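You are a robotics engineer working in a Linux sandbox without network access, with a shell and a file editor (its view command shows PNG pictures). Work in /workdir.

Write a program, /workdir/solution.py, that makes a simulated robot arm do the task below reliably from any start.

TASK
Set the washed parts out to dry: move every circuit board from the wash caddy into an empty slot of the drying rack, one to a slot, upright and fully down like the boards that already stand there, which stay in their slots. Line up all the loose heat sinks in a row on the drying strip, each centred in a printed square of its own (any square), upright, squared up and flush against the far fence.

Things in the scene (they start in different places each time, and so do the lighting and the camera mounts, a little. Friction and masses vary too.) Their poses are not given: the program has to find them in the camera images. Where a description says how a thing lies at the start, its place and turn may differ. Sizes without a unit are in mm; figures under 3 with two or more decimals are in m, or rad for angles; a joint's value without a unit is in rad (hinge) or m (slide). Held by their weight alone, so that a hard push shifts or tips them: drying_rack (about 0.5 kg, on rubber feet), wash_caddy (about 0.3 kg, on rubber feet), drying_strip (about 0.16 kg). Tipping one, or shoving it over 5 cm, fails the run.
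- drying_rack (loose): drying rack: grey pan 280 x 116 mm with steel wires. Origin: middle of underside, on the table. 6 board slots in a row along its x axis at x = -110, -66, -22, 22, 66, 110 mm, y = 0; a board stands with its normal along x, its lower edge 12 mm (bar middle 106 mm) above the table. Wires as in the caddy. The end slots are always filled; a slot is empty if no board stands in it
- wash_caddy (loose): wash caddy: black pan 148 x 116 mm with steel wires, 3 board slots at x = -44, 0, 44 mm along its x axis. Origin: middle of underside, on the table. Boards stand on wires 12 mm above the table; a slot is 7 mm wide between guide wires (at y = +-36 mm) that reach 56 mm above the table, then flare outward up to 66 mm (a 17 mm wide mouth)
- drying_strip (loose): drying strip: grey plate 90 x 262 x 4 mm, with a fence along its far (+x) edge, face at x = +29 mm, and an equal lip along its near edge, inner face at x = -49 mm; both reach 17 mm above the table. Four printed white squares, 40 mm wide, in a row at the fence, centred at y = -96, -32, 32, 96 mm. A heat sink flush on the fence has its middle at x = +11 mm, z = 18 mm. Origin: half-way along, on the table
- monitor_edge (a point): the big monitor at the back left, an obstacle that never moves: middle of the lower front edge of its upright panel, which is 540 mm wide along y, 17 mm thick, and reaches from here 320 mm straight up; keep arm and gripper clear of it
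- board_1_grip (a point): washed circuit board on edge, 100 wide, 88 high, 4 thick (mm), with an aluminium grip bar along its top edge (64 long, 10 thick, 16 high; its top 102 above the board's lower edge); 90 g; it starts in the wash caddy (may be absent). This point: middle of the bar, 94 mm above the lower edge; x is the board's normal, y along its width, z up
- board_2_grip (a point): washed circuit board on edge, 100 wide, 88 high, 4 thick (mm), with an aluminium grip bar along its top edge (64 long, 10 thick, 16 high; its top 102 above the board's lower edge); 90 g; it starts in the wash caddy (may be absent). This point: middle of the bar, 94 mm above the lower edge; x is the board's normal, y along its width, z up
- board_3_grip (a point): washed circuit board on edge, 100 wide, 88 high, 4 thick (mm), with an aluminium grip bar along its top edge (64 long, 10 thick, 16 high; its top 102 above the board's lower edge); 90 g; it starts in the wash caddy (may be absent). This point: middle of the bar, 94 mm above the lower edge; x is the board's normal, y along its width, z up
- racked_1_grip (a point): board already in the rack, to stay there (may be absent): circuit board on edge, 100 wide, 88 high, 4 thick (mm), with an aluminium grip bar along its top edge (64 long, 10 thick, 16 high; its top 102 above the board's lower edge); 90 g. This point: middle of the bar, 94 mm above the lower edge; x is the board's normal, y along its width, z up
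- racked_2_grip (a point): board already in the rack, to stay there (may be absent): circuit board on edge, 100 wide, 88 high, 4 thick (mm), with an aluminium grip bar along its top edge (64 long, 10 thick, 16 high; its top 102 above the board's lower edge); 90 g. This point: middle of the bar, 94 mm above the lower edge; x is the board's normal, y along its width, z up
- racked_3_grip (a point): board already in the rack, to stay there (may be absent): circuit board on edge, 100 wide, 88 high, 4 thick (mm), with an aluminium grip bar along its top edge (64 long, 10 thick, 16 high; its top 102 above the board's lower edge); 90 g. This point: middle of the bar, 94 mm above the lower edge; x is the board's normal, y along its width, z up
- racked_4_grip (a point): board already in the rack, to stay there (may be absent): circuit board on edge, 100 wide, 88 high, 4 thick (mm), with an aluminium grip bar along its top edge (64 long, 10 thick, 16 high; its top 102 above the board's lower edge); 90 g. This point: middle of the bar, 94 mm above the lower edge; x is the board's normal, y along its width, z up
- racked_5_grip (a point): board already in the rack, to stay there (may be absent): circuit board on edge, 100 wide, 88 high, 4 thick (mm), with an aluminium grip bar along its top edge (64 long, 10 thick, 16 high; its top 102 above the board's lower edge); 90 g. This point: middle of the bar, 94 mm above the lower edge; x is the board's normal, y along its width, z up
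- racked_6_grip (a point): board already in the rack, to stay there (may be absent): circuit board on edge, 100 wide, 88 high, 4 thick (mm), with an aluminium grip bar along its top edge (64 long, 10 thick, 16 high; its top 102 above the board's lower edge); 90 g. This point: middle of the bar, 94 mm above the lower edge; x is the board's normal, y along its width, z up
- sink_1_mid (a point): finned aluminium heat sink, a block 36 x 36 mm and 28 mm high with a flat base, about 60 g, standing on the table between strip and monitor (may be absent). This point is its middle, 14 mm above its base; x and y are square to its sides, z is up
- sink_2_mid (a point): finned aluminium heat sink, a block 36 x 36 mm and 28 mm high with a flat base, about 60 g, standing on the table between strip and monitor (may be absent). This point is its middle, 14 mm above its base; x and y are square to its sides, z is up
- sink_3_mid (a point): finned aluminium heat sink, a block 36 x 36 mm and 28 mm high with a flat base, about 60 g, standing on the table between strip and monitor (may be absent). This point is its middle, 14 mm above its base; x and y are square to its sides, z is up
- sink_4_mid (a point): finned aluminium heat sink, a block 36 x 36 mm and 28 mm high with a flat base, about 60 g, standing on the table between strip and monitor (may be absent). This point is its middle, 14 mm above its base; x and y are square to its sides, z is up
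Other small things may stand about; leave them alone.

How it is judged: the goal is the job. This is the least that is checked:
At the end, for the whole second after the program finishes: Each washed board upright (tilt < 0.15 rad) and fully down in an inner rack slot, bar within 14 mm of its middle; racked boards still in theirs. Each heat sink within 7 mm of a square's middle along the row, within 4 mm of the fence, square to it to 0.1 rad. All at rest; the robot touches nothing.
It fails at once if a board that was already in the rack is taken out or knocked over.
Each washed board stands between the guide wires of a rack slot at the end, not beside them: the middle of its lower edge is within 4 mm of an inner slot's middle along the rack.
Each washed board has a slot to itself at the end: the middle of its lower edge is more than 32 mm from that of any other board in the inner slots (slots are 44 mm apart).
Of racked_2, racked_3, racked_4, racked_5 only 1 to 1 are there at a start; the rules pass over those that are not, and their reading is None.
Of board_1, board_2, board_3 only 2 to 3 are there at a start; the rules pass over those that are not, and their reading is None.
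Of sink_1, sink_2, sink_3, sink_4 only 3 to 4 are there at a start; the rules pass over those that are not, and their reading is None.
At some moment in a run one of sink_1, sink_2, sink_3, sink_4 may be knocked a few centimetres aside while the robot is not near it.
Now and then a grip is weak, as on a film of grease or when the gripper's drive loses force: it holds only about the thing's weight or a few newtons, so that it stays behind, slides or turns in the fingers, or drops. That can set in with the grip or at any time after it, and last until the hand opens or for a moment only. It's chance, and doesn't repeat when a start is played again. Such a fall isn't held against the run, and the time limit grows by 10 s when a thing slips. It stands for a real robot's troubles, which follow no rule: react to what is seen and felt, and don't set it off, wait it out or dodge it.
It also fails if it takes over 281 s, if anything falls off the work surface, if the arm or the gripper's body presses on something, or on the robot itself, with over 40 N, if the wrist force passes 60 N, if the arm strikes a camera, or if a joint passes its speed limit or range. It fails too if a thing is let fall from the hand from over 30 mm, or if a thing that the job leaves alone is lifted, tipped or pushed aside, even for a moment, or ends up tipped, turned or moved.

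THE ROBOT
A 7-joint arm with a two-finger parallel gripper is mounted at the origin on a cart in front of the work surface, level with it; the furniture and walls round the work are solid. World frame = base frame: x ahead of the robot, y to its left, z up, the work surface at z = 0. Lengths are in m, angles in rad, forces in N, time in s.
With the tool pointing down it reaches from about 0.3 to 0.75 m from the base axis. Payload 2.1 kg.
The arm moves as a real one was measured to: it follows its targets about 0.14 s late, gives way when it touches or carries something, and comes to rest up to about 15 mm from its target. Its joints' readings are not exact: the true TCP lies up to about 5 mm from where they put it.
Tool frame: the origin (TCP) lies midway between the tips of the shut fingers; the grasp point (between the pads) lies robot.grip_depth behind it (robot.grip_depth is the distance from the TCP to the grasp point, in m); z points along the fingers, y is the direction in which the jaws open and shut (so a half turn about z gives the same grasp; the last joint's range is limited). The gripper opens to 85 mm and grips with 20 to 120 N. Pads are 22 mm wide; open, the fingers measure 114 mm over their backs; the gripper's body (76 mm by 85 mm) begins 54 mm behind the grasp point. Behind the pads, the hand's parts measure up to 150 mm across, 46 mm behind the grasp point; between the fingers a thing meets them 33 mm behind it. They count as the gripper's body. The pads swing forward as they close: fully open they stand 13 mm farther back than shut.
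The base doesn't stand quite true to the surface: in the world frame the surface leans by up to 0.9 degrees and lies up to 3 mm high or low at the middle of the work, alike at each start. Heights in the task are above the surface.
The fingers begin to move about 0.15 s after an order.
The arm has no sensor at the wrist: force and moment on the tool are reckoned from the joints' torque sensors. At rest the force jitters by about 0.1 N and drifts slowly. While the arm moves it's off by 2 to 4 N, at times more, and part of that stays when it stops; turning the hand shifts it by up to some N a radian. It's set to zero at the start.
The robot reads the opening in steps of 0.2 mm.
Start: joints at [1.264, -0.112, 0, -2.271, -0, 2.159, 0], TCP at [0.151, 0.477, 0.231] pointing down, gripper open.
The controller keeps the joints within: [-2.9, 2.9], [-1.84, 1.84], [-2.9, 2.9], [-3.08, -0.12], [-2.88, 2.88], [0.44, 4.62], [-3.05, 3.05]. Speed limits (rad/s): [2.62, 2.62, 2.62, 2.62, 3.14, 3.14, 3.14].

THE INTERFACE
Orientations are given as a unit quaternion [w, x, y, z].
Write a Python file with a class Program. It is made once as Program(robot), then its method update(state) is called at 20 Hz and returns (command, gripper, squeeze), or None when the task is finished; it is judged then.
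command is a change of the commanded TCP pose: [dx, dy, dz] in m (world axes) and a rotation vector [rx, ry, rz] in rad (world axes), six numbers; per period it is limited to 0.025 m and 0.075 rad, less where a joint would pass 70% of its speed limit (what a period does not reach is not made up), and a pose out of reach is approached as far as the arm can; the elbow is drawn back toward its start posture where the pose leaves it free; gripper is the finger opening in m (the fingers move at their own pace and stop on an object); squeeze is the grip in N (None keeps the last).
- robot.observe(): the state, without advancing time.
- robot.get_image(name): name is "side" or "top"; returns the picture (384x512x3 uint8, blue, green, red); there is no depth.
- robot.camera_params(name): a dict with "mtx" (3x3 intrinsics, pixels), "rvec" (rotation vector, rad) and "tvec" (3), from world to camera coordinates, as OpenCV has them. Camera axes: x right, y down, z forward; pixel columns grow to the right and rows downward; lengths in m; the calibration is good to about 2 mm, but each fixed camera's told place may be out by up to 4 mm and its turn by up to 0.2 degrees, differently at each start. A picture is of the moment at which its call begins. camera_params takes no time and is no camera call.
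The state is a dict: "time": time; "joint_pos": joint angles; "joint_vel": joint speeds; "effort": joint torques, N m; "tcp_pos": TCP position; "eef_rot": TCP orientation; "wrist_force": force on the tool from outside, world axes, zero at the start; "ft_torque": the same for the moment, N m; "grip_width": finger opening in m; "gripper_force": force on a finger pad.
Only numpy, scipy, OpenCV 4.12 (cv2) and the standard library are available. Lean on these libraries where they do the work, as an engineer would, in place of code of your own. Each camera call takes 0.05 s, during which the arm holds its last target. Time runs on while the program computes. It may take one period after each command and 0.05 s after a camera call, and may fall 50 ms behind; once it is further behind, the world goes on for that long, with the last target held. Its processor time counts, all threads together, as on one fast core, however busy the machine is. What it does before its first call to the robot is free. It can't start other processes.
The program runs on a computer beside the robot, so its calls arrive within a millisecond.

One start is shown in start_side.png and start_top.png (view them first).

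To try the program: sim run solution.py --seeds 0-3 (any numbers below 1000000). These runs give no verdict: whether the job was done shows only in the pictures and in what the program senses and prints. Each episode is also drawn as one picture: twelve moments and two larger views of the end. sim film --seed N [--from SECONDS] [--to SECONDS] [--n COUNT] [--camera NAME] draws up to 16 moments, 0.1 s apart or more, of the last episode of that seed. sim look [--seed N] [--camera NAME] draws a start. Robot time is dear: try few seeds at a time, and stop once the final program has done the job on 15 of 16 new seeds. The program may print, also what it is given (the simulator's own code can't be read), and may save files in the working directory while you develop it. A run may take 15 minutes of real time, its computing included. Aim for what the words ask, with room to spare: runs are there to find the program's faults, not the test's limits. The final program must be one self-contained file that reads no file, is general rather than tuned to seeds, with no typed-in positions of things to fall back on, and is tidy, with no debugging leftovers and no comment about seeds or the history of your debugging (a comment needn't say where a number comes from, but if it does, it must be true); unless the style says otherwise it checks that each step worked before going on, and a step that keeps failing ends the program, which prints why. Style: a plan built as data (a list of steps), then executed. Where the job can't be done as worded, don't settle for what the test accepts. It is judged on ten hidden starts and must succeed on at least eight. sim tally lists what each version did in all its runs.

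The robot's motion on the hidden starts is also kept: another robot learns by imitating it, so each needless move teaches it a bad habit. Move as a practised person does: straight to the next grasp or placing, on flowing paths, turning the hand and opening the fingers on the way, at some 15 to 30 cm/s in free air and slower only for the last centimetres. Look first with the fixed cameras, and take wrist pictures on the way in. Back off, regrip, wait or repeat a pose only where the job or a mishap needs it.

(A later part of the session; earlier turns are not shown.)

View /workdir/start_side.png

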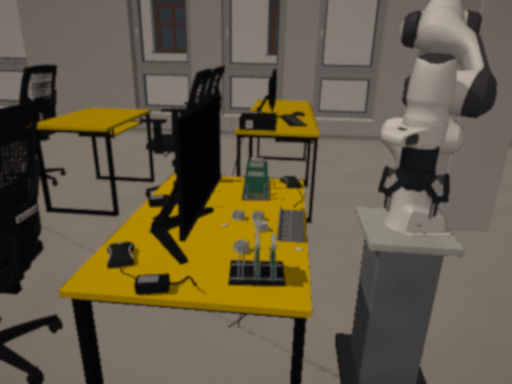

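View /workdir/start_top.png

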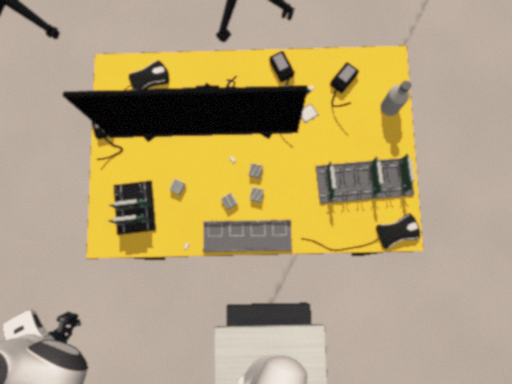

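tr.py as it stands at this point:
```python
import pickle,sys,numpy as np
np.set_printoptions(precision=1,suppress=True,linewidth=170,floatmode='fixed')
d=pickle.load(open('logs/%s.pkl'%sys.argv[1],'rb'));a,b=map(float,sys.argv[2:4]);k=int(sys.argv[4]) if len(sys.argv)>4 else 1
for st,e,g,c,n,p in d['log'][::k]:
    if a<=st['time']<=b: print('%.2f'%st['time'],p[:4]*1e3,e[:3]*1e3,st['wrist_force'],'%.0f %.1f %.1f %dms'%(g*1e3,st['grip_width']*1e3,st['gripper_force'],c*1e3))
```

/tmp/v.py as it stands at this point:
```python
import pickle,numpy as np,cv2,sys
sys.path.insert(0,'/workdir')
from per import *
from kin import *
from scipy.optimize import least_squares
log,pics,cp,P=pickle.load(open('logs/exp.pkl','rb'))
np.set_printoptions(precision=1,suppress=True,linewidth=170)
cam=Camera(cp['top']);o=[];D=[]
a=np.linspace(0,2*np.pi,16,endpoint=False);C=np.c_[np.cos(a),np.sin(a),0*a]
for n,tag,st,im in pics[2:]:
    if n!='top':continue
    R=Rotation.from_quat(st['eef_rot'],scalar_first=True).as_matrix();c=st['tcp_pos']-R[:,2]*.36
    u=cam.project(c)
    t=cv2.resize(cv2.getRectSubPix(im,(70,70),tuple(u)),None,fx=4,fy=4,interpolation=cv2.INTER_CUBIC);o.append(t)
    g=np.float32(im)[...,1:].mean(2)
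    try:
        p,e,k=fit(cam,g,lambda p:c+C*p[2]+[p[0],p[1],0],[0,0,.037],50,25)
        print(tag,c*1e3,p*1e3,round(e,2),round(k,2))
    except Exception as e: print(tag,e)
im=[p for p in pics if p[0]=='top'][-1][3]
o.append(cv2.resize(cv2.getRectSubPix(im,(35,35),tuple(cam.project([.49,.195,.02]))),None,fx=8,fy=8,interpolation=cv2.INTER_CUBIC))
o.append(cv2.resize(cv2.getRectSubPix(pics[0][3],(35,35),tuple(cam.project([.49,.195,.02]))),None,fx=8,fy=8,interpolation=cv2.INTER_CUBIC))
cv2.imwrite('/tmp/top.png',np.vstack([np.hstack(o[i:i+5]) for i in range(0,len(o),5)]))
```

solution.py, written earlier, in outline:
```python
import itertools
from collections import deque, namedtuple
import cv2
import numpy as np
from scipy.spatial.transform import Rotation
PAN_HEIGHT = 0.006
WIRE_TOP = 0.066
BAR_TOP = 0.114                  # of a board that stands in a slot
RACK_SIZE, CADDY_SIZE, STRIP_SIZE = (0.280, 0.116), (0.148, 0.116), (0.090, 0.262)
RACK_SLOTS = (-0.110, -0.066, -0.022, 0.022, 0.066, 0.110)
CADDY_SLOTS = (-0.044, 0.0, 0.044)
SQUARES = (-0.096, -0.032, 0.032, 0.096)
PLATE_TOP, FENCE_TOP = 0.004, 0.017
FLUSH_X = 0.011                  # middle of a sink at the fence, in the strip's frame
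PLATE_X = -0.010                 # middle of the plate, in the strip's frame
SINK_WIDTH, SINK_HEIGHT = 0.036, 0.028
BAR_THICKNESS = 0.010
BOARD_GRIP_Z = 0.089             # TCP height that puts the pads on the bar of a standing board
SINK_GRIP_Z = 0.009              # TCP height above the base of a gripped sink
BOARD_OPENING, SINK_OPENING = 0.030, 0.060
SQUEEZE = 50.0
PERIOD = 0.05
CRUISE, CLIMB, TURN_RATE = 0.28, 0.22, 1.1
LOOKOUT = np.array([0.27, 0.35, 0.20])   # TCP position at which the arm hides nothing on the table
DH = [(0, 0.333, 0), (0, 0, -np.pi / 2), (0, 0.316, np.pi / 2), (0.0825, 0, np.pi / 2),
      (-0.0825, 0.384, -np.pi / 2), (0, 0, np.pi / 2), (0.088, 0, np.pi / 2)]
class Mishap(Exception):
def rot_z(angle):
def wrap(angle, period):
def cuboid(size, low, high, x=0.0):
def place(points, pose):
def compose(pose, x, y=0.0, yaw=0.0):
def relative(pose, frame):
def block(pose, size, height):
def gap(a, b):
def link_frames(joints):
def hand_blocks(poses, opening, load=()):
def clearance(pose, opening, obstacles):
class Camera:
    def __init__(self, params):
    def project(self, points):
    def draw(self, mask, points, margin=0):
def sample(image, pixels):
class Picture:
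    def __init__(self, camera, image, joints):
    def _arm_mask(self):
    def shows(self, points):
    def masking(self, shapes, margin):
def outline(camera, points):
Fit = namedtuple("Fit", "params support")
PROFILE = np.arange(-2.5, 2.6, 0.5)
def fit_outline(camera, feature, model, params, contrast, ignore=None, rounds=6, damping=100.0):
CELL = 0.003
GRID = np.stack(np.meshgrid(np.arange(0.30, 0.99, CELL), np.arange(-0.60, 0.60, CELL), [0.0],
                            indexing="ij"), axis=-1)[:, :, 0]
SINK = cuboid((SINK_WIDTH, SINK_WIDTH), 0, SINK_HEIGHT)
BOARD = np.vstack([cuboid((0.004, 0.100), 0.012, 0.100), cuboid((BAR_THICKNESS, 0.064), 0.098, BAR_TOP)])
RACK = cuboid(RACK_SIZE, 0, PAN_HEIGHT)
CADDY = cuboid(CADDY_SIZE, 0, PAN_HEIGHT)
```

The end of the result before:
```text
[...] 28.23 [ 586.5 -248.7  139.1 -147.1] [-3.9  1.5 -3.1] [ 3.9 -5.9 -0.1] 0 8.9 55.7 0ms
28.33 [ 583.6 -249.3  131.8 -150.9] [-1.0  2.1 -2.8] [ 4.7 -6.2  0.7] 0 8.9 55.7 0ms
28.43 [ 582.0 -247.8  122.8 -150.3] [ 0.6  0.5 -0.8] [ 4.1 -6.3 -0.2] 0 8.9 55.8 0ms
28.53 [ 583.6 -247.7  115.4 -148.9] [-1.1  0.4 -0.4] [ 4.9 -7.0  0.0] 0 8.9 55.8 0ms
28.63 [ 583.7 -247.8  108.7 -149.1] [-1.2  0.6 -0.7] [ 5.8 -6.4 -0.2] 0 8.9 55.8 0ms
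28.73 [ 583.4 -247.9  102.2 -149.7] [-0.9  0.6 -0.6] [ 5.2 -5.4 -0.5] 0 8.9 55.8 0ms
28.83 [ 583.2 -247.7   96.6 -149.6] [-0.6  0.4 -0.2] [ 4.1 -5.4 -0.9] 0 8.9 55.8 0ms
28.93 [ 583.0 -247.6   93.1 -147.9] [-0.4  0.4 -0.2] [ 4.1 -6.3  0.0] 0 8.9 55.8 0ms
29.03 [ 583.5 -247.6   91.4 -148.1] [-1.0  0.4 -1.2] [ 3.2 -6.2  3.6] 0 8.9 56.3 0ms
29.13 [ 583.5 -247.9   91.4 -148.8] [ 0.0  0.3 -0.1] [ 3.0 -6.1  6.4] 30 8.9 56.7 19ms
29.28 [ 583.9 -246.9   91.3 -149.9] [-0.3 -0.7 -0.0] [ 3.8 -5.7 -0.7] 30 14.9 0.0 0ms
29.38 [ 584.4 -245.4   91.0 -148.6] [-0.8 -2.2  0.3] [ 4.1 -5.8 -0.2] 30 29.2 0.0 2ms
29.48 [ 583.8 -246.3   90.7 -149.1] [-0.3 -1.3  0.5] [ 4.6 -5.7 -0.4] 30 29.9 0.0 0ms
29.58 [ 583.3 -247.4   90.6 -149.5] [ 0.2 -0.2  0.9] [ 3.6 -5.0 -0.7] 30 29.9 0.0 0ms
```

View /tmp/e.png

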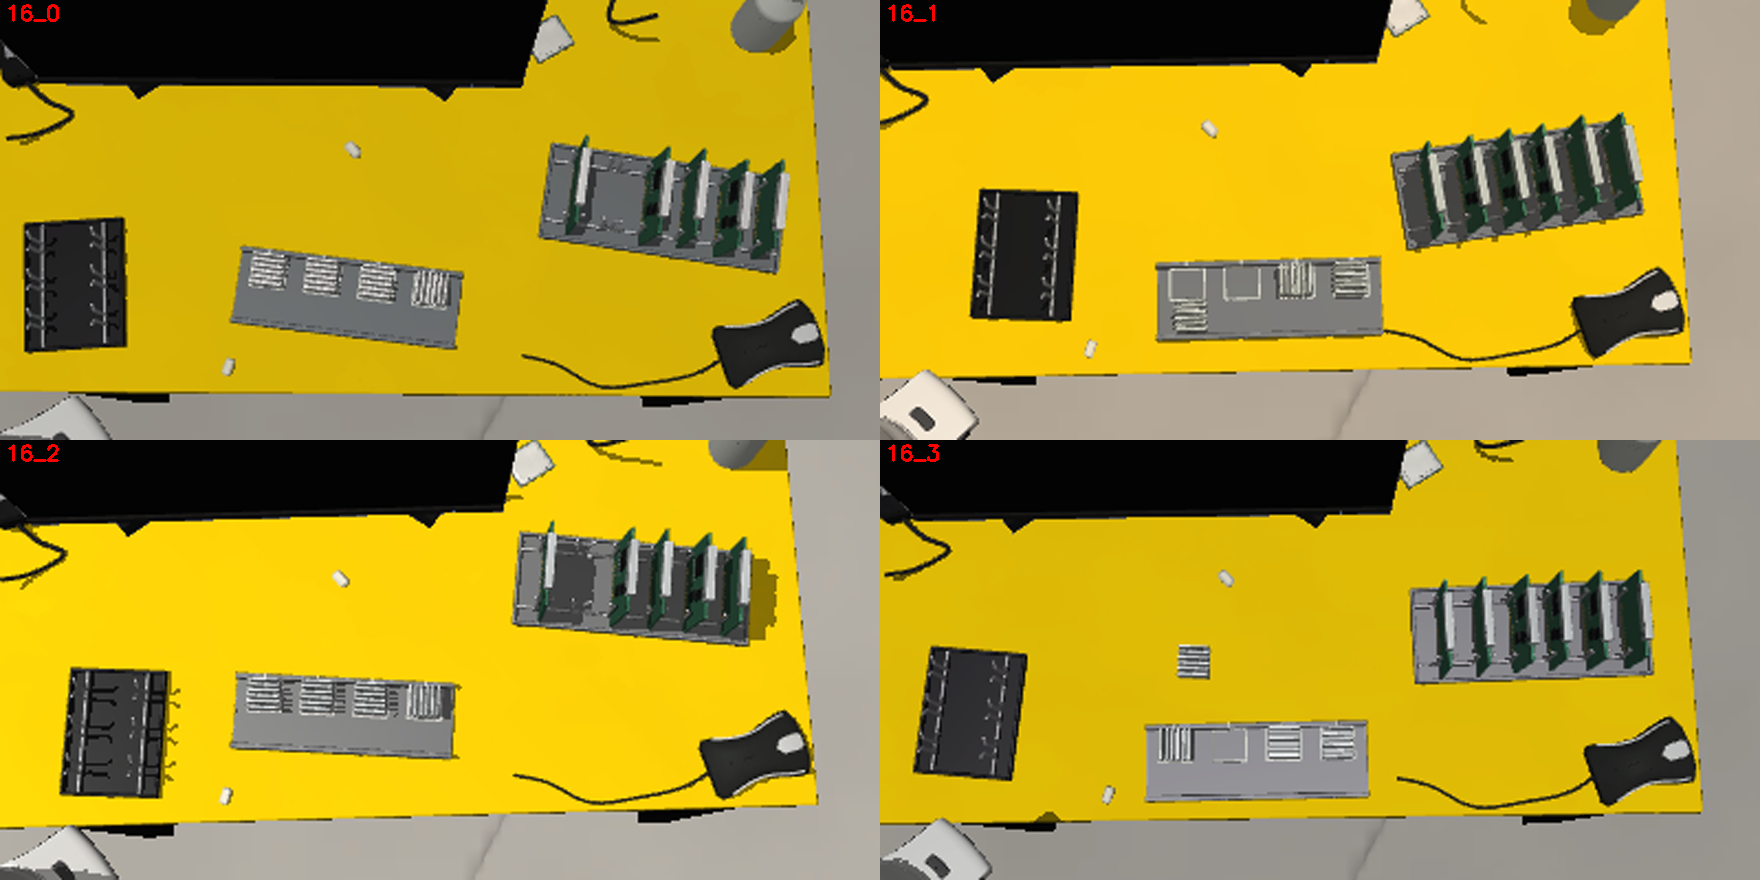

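```bash
cd /workdir; sim film --seed 1 --from 40 --to 44.7 --n 12 --camera side; python3 tr.py 57962 40 42.5 2
```

```bash
cd /workdir; cat > /tmp/v.py <<'E'
import pickle,sys;sys.path.insert(0,'/workdir')
from solution import *
rows=[]
for id in sys.argv[1:]:
    d=pickle.load(open('logs/%s.pkl'%id,'rb'));cam=Camera(d['cams']['top'])
    P=[Picture(cam,im,st['joint_pos']) for n,st,im,_,_ in d['pics'] if n=='top'];s=Scene(P[0])
    g=np.stack(np.meshgrid(np.arange(.06,-.07,-.0005),np.arange(.15,-.15,-.0005),[.032],indexing='ij'),-1)[:,:,0]
    V=[p for p in P if p.shows(place(STRIP,s.strip))]
    rows.append(np.hstack([cv2.remap(p.image,np.float32(cam.project(place(g,s.strip))),None,cv2.INTER_CUBIC) for p in (V[0],V[len(V)//2],V[-1])]))
cv2.imwrite('/tmp/m.png',np.uint8(np.clip(np.vstack(rows),0,255)))
E
python3 /tmp/v.py 65861 57962 98358 89029
```

View /tmp/m.png

```text
picture: /workdir/pics/part_0_1.png
40.02 [439.8  66.5  25.8  16.0] [ 5.1  1.6 -2.7] [-4.5  0.7 -0.1] 0 35.0 51.3 0ms
40.12 [440.7  66.7  21.4  16.0] [ 4.9  1.4 -0.9] [-5.1  0.7  0.1] 0 35.0 51.3 0ms
40.23 [444.1  67.3  20.5  15.9] [ 3.4  0.9 -0.4] [-6.2  1.2 -0.2] 0 35.0 51.3 0ms
40.33 [449.2  67.8  21.5  15.4] [ 1.6  0.4 -1.5] [-6.4  1.1 -1.5] 0 35.0 51.3 0ms
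40.42 [452.6  67.7  21.8  14.3] [ 1.6  0.5 -2.0] [-6.3  1.8 -0.5] 0 35.0 51.3 0ms
40.52 [455.6  67.7  20.5  13.5] [ 1.1  0.5 -1.9] [-5.7  1.5 -0.2] 0 35.0 51.3 0ms
40.62 [456.7  67.9  17.8  13.3] [ 1.0  0.4 -1.0] [-4.3  1.4  0.9] 0 35.0 51.3 0ms
40.73 [456.4  67.8  14.8  13.2] [1.4 0.4 0.0] [-4.5  1.2  0.4] 0 35.0 51.3 0ms
40.83 [457.3  68.0  14.2  13.1] [ 0.5  0.3 -1.4] [-4.6  1.8  1.7] 0 35.0 51.3 0ms
40.92 [457.4  68.0  14.1  13.1] [ 0.0 -0.0  0.0] [-6.3  1.6  6.9] 48 35.0 52.0 0ms
41.02 [457.4  68.0  14.1  13.1] [-0.0 -0.0 -0.0] [-6.7  1.6  6.0] 48 35.0 52.0 0ms
41.12 [457.4  67.8  14.1  12.8] [-0.0  0.1  0.0] [-4.1  1.7  0.4] 48 47.2 0.0 1ms
41.23 [457.5  67.6  14.1  12.5] [-0.1  0.3  0.0] [-4.0  1.7  0.6] 48 48.0 0.0 0ms
41.33 [457.5  67.6  14.1  12.5] [-0.1  0.3  0.3] [-4.2  1.8  0.6] 48 48.0 0.0 1ms
41.42 [458.1  67.7  14.6  12.4] [-0.7  0.3  2.7] [-4.7  1.6  0.2] 48 48.0 0.0 0ms
41.52 [457.8  67.6  19.3  11.3] [-0.5  0.6  7.7] [-4.3  2.4 -2.9] 48 48.0 0.0 0ms
41.62 [458.9  67.9  35.9   9.3] [-2.8  2.0  8.6] [-4.0  0.4 -3.2] 48 48.0 0.0 0ms
41.73 [459.7  72.1  63.6   9.5] [-7.2  3.2  2.2] [-3.3 -1.3 -0.2] 48 48.0 0.0 0ms
41.83 [453.6  83.7  92.7   7.9] [-8.2  2.4 -4.9] [-3.1 -2.0 -0.1] 48 48.0 0.0 0ms
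41.92 [438.7 101.7 115.0   8.2] [-4.3  0.8 -5.1] [-2.0  0.5  0.1] 48 48.0 0.0 0ms
42.02 [420.5 122.1 132.9   8.5] [ 0.1  1.1 -1.1] [-4.4  1.9 -2.0] 48 48.0 0.0 0ms
42.12 [405.7 144.4 153.6   7.4] [-0.2  1.7  0.2] [-3.4 -0.4 -0.6] 48 48.0 0.0 0ms
42.23 [390.5 168.1 175.4   8.0] [-0.5  1.3 -0.8] [-4.1 -0.5  0.1] 48 48.0 0.0 0ms
42.33 [373.9 192.3 192.9   9.6] [ 0.6  0.4 -2.6] [-3.2  0.3  1.0] 48 48.0 0.0 0ms
42.42 [358.9 216.1 201.9  10.4] [ 0.1 -0.1 -3.8] [-4.4  0.6  1.6] 48 48.0 0.0 0ms
```

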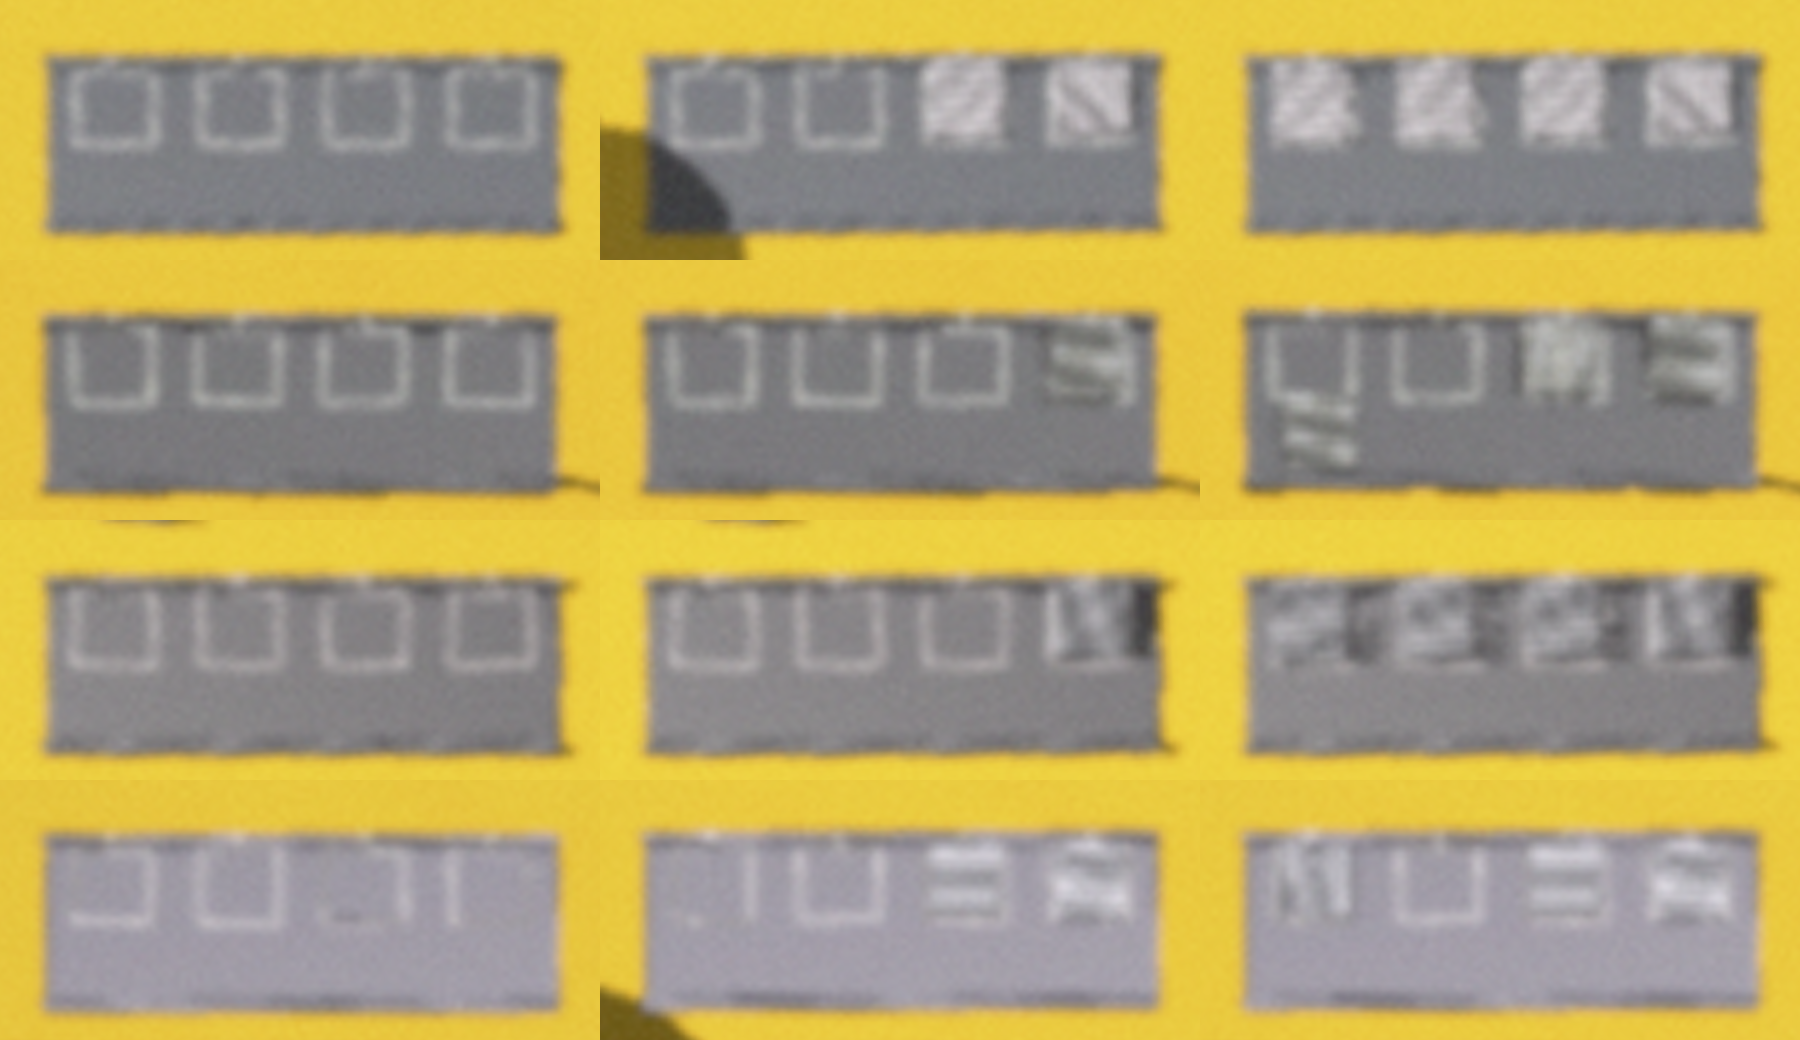

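View /workdir/pics/part_0_1.png

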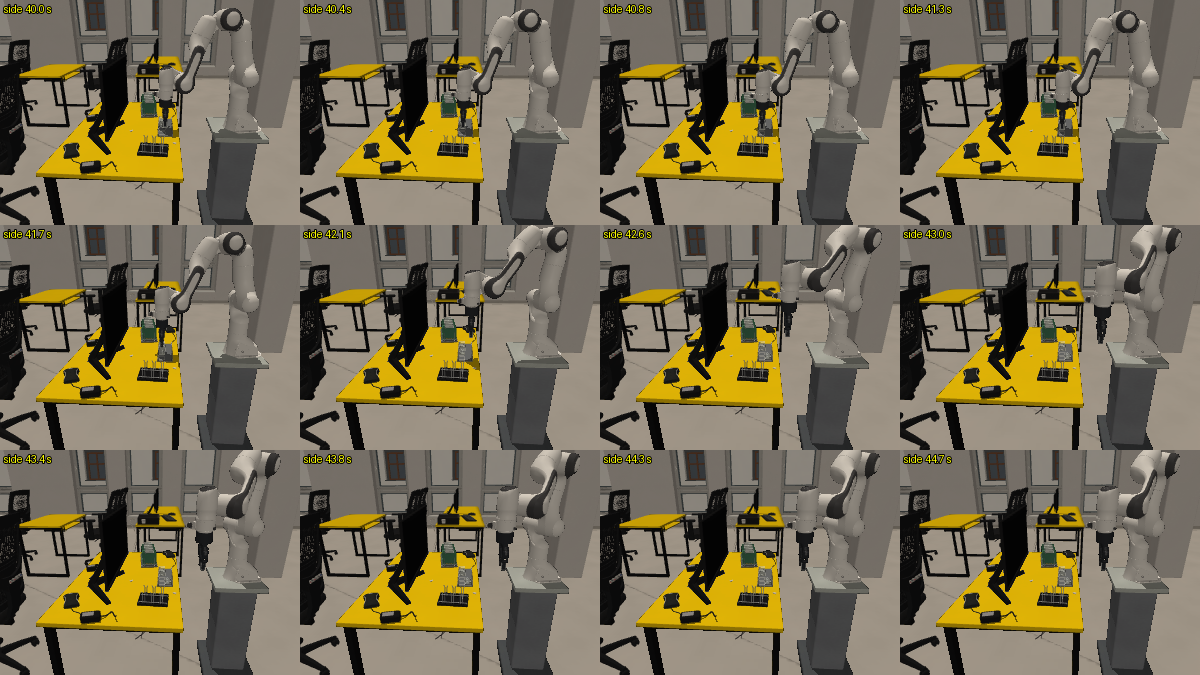

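```bash
cd /workdir; cat > /tmp/v.py <<'E'
import pickle,sys;sys.path.insert(0,'/workdir')
from solution import *
rows=[]
for id in sys.argv[1:]:
    d=pickle.load(open('logs/%s.pkl'%id,'rb'));cam=Camera(d['cams']['top'])
    P=[Picture(cam,im,st['joint_pos']) for n,st,im,_,_ in d['pics'] if n=='top'];s=Scene(P[0])
    g=np.stack(np.meshgrid(np.arange(.06,-.07,-.0005),np.arange(.15,-.15,-.0005),[.032],indexing='ij'),-1)[:,:,0]
    V=[p for p in P if p.shows(place(STRIP,s.strip))];o=[]
    for p,k in((V[-1],0),(V[-1],1),(V[len(V)//2],0)):
        im=cv2.GaussianBlur(p.image,(0,0),.7);b,gr,r=cv2.split(im)
        f=[(b-(gr+r)/2)/(b+gr+r)*3,(gr-r)/(b+gr+r)*3][k]
        f=cv2.remap(f,np.float32(cam.project(place(g,s.strip))),None,cv2.INTER_CUBIC)
        m=np.median(f[170:200,100:500]);print(id,k,m,np.median(f[70:120,460:520]))
        o.append(128+(f-m)*1500)
    rows.append(np.hstack(o))
cv2.imwrite('/tmp/m.png',np.uint8(np.clip(np.vstack(rows),0,255)))
E
python3 /tmp/v.py 65861 57962 98358 89029
```

View /tmp/m.png

```text
65861 0 0.044539176 0.0020072572
65861 1 0.011181919 -0.025966626
65861 0 0.04424133 0.002741989
57962 0 0.017286498 -0.028011085
57962 1 -0.008625375 0.0030925875
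57962 0 0.018720206 -0.027909353
98358 0 0.0067968545 0.016252756
98358 1 -0.020144764 -0.012971731
98358 0 0.006720977 0.015534252
89029 0 0.052083377 0.032088973
89029 1 -0.030167963 -0.011265408
89029 0 0.051858094 0.03242322
```

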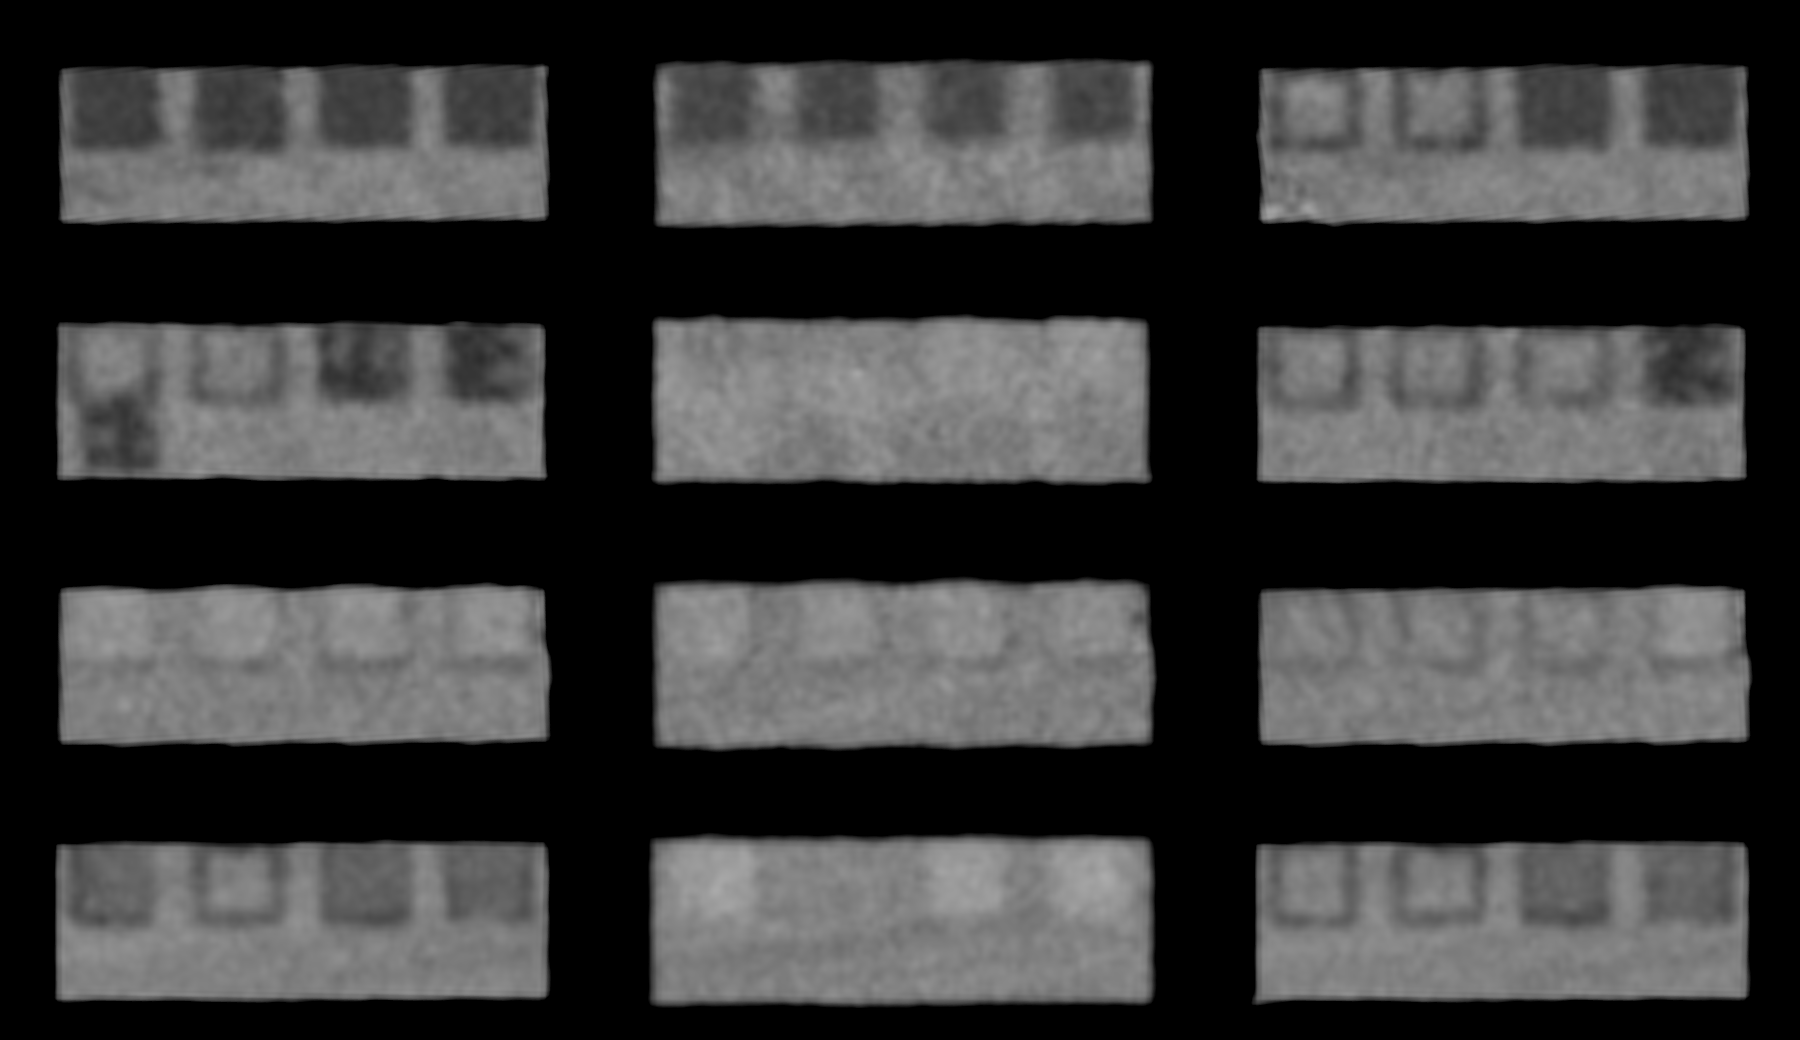

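```bash
cd /workdir; cat > /tmp/strip.py <<'E'
import pickle,sys,time;sys.path.insert(0,'/workdir')
from solution import *
np.set_printoptions(precision=1,suppress=True,linewidth=170)
def mesh(xs,ys,z): return np.stack(np.meshgrid(xs,ys,[z],indexing='ij'),-1)[:,:,0]
STEP=.0015
G=mesh(np.arange(-.095,.075,STEP),np.arange(-.171,.171,STEP),PLATE_TOP)
def bell(x,s): return np.exp(-.5*(x/s)**2)/(2.507*s)
def band(x,lo,hi,s): return np.exp(-.5*((x-np.clip(x,lo,hi))/s)**2)/(hi-lo+2.507*s)
class SV:
    def __init__(s,p,strip,sinks):
        s.empty=sample(p.image,p.camera.project(place(G,strip)))
        x,y=G[...,0],G[...,1]
        s.plate=np.median(s.empty[(abs(x+.03)<.012)&(abs(y)<.12)],0)
        top=mesh(*[np.arange(-.012,.0121,.002)]*2,SINK_HEIGHT)
        c=np.vstack([sample(p.image,p.camera.project(place(top,k))).reshape(-1,3) for k in sinks])
        s.metal=np.median(c,0);s.range=np.percentile(c.mean(1),[5,95])
        s.rim=np.maximum(abs(x-PLATE_X)-.045,abs(y)-.131)
        s.paint=np.min([abs(np.maximum(abs(x-.009),abs(y-q))-.019) for q in SQUARES],0)<.005
        s.rail=abs(x+.01)>.033
        print(s.plate,s.metal,s.range)
    def ev(s,p,strip):
        uv=p.camera.project(place(G,strip));c=sample(p.image,uv);L=c.mean(2);P=s.plate.mean()
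        def tint(col,sg=1.8): return np.exp(-.5*((c-L[...,None]*col/col.mean())**2).sum(2)/sg**2)+.02
        E=s.empty.mean(2)
        plate=tint(s.plate)*(.6*bell(L-E,2.5)+.3*band(L,.45*P,P,3))+.1*(s.paint|s.rail)*band(L,P-15,P+55,3)*np.maximum(tint(s.plate,3),tint(s.metal,3))*3+1e-4
        sink=tint(s.metal,2.2)*(.7*band(L,*s.range,8)+.3*band(L,.45*s.range[0],s.range[0],5))+1e-4
        e=np.clip(np.log(sink/plate),-2,2)
        y=sample(p.yellow,uv)
        e=np.where(s.rim>-.006,np.where(s.rim>.006,np.where(y<.25,2,-2),0),e)
        return np.float32(e*(sample(p.hidden,uv)==0))
def kern(yaw):
    g=mesh(*[np.arange(-19,20)*STEP]*2,0)@rot_z(yaw)
    k=np.clip((.0195-abs(g[...,:2]).max(2))/STEP+.5,0,1);return np.float32(k/k.sum())
YAWS=np.arange(-6,6)*np.pi/24;K=[kern(a) for a in YAWS]
rows=[]
for id in sys.argv[1:]:
    d=pickle.load(open('logs/%s.pkl'%id,'rb'));cam=Camera(d['cams']['top'])
    P=[Picture(cam,im,st['joint_pos']) for n,st,im,_,_ in d['pics'] if n=='top'];s=Scene(P[0]);sv=SV(P[0],s.strip,s.loose)
    V=[p for p in P if p.shows(place(STRIP,s.strip))];o=[]
    for p in (V[0],V[len(V)//2],V[-1]):
        s._fit_fixtures(p,6);t=time.time();e=sv.ev(p,s.strip);o.append(cv2.resize(e[::-1,::-1]*60+128,None,fx=2.5,fy=2.5))
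        sc=np.array([cv2.filter2D(e,-1,k) for k in K]);out=[]
        for i in range(5):
            a,r,c=np.unravel_index(sc.argmax(),sc.shape);w=place(G[r,c],s.strip);w=w+(cam.centre-w)*.014/cam.centre[2]
            q=relative([w[0],w[1],0],s.strip)[:2]*1e3
            if sc.max()>-.3:out.append('%.2f(%.1f %.1f %.2f)'%(sc.max(),q[0]-11,wrap(q[1]-32,64),YAWS[a]))
            sc[:,np.hypot(*(G-G[r,c])[...,:2].transpose(2,0,1))<.034]=-9
        print(id,out,round(time.time()-t,3))
    rows.append(np.hstack(o))
cv2.imwrite('/tmp/m.png',np.uint8(np.clip(np.vstack(rows),0,255)))
E
python3 /tmp/strip.py 65861 57962 98358 89029
cat > /tmp/held.py <<'E'
import pickle,sys,time;sys.path.insert(0,'/workdir')
from solution import *
o=[]
for id in sys.argv[1:]:
    d=pickle.load(open('logs/%s.pkl'%id,'rb'));cam=Camera(d['cams']['side'])
    for n,st,im,k,off in d['pics']:
        if n=='side' and k and 'rack_board' in d['out'][k-1]:
            R=Rotation.from_quat(st['eef_rot'],scalar_first=True).as_matrix()
            u,v=np.meshgrid(np.arange(-.11,.11,.001),np.arange(-.06,.16,.001))
            P=st['tcp_pos']+[*off,0]+u[...,None]*R[:,0]+v[...,None]*R[:,2]
            c=sample(np.float32(im),cam.project(P));g=(c[...,1]-c[...,2])/(c[...,1]+c[...,2]+10)
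            o.append(np.hstack([c*1.6,cv2.cvtColor(np.float32(g*500+60),8)]))
while len(o)%4:o.append(o[0]*0)
cv2.imwrite('/tmp/s.png',np.uint8(np.clip(np.vstack([np.hstack(o[i:i+4]) for i in range(0,len(o),4)]),0,255)))
E
python3 /tmp/held.py 65861 57962 98358 89029
```

View /tmp/m.png

View /tmp/s.png

```text
[131.6 126.7 125.2] [158.6 157.6 162.7] [149.5 183.6]
65861 [] 0.03
65861 ['1.55(-2.6 0.0 0.00)', '1.49(-2.6 -0.1 0.00)'] 0.029
65861 ['1.54(-2.6 0.0 0.00)', '1.53(-2.6 -0.3 0.13)', '1.53(-2.6 -0.4 0.00)', '1.49(-2.6 -0.1 0.00)'] 0.03
[124.3 121.5 122.5] [126.7 132.2 132.4] [106.7 145.4]
57962 ['0.16(61.5 -9.5 -0.79)'] 0.028
57962 ['1.01(-2.4 5.2 0.00)', '0.14(61.5 -9.5 -0.79)', '0.00(-101.9 7.6 0.65)', '-0.06(-106.3 -26.6 -0.65)'] 0.028
57962 ['1.12(-2.4 5.2 0.00)', '0.87(-38.0 -4.1 0.13)', '0.32(-0.9 5.1 0.00)', '0.25(61.5 -9.5 -0.79)'] 0.028
[133.2 131.1 133.7] [132.7 131.  133. ] [120.8 150.4]
98358 [] 0.028
98358 ['0.75(-1.4 -3.1 0.13)'] 0.028
98358 ['1.02(-4.3 -4.7 0.13)', '0.96(-4.3 -12.2 0.13)', '0.90(-4.3 -7.9 0.13)', '0.81(-2.9 -3.1 0.13)', '0.14(4.6 20.4 0.00)'] 0.028
[167.3 156.4 161.3] [158.9 154.6 157.4] [119.9 169.1]
89029 ['1.84(-106.2 -19.4 0.00)', '1.75(-106.2 26.9 -0.13)', '1.59(-106.2 10.4 -0.13)', '1.56(-106.2 -9.8 -0.13)', '1.56(-106.2 24.3 -0.13)'] 0.029
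89029 ['2.00(-106.2 29.7 0.00)', '1.96(-106.2 -0.1 0.00)', '1.54(-106.2 25.4 -0.13)', '1.53(-106.2 -4.4 0.00)', '1.30(-106.2 -9.8 -0.26)'] 0.028
89029 ['1.56(-106.2 26.7 -0.13)', '1.56(-106.2 -3.1 -0.13)', '1.54(-106.2 25.4 -0.13)', '1.30(-106.2 -5.5 -0.26)', '1.30(-106.2 28.6 -0.26)'] 0.028
```

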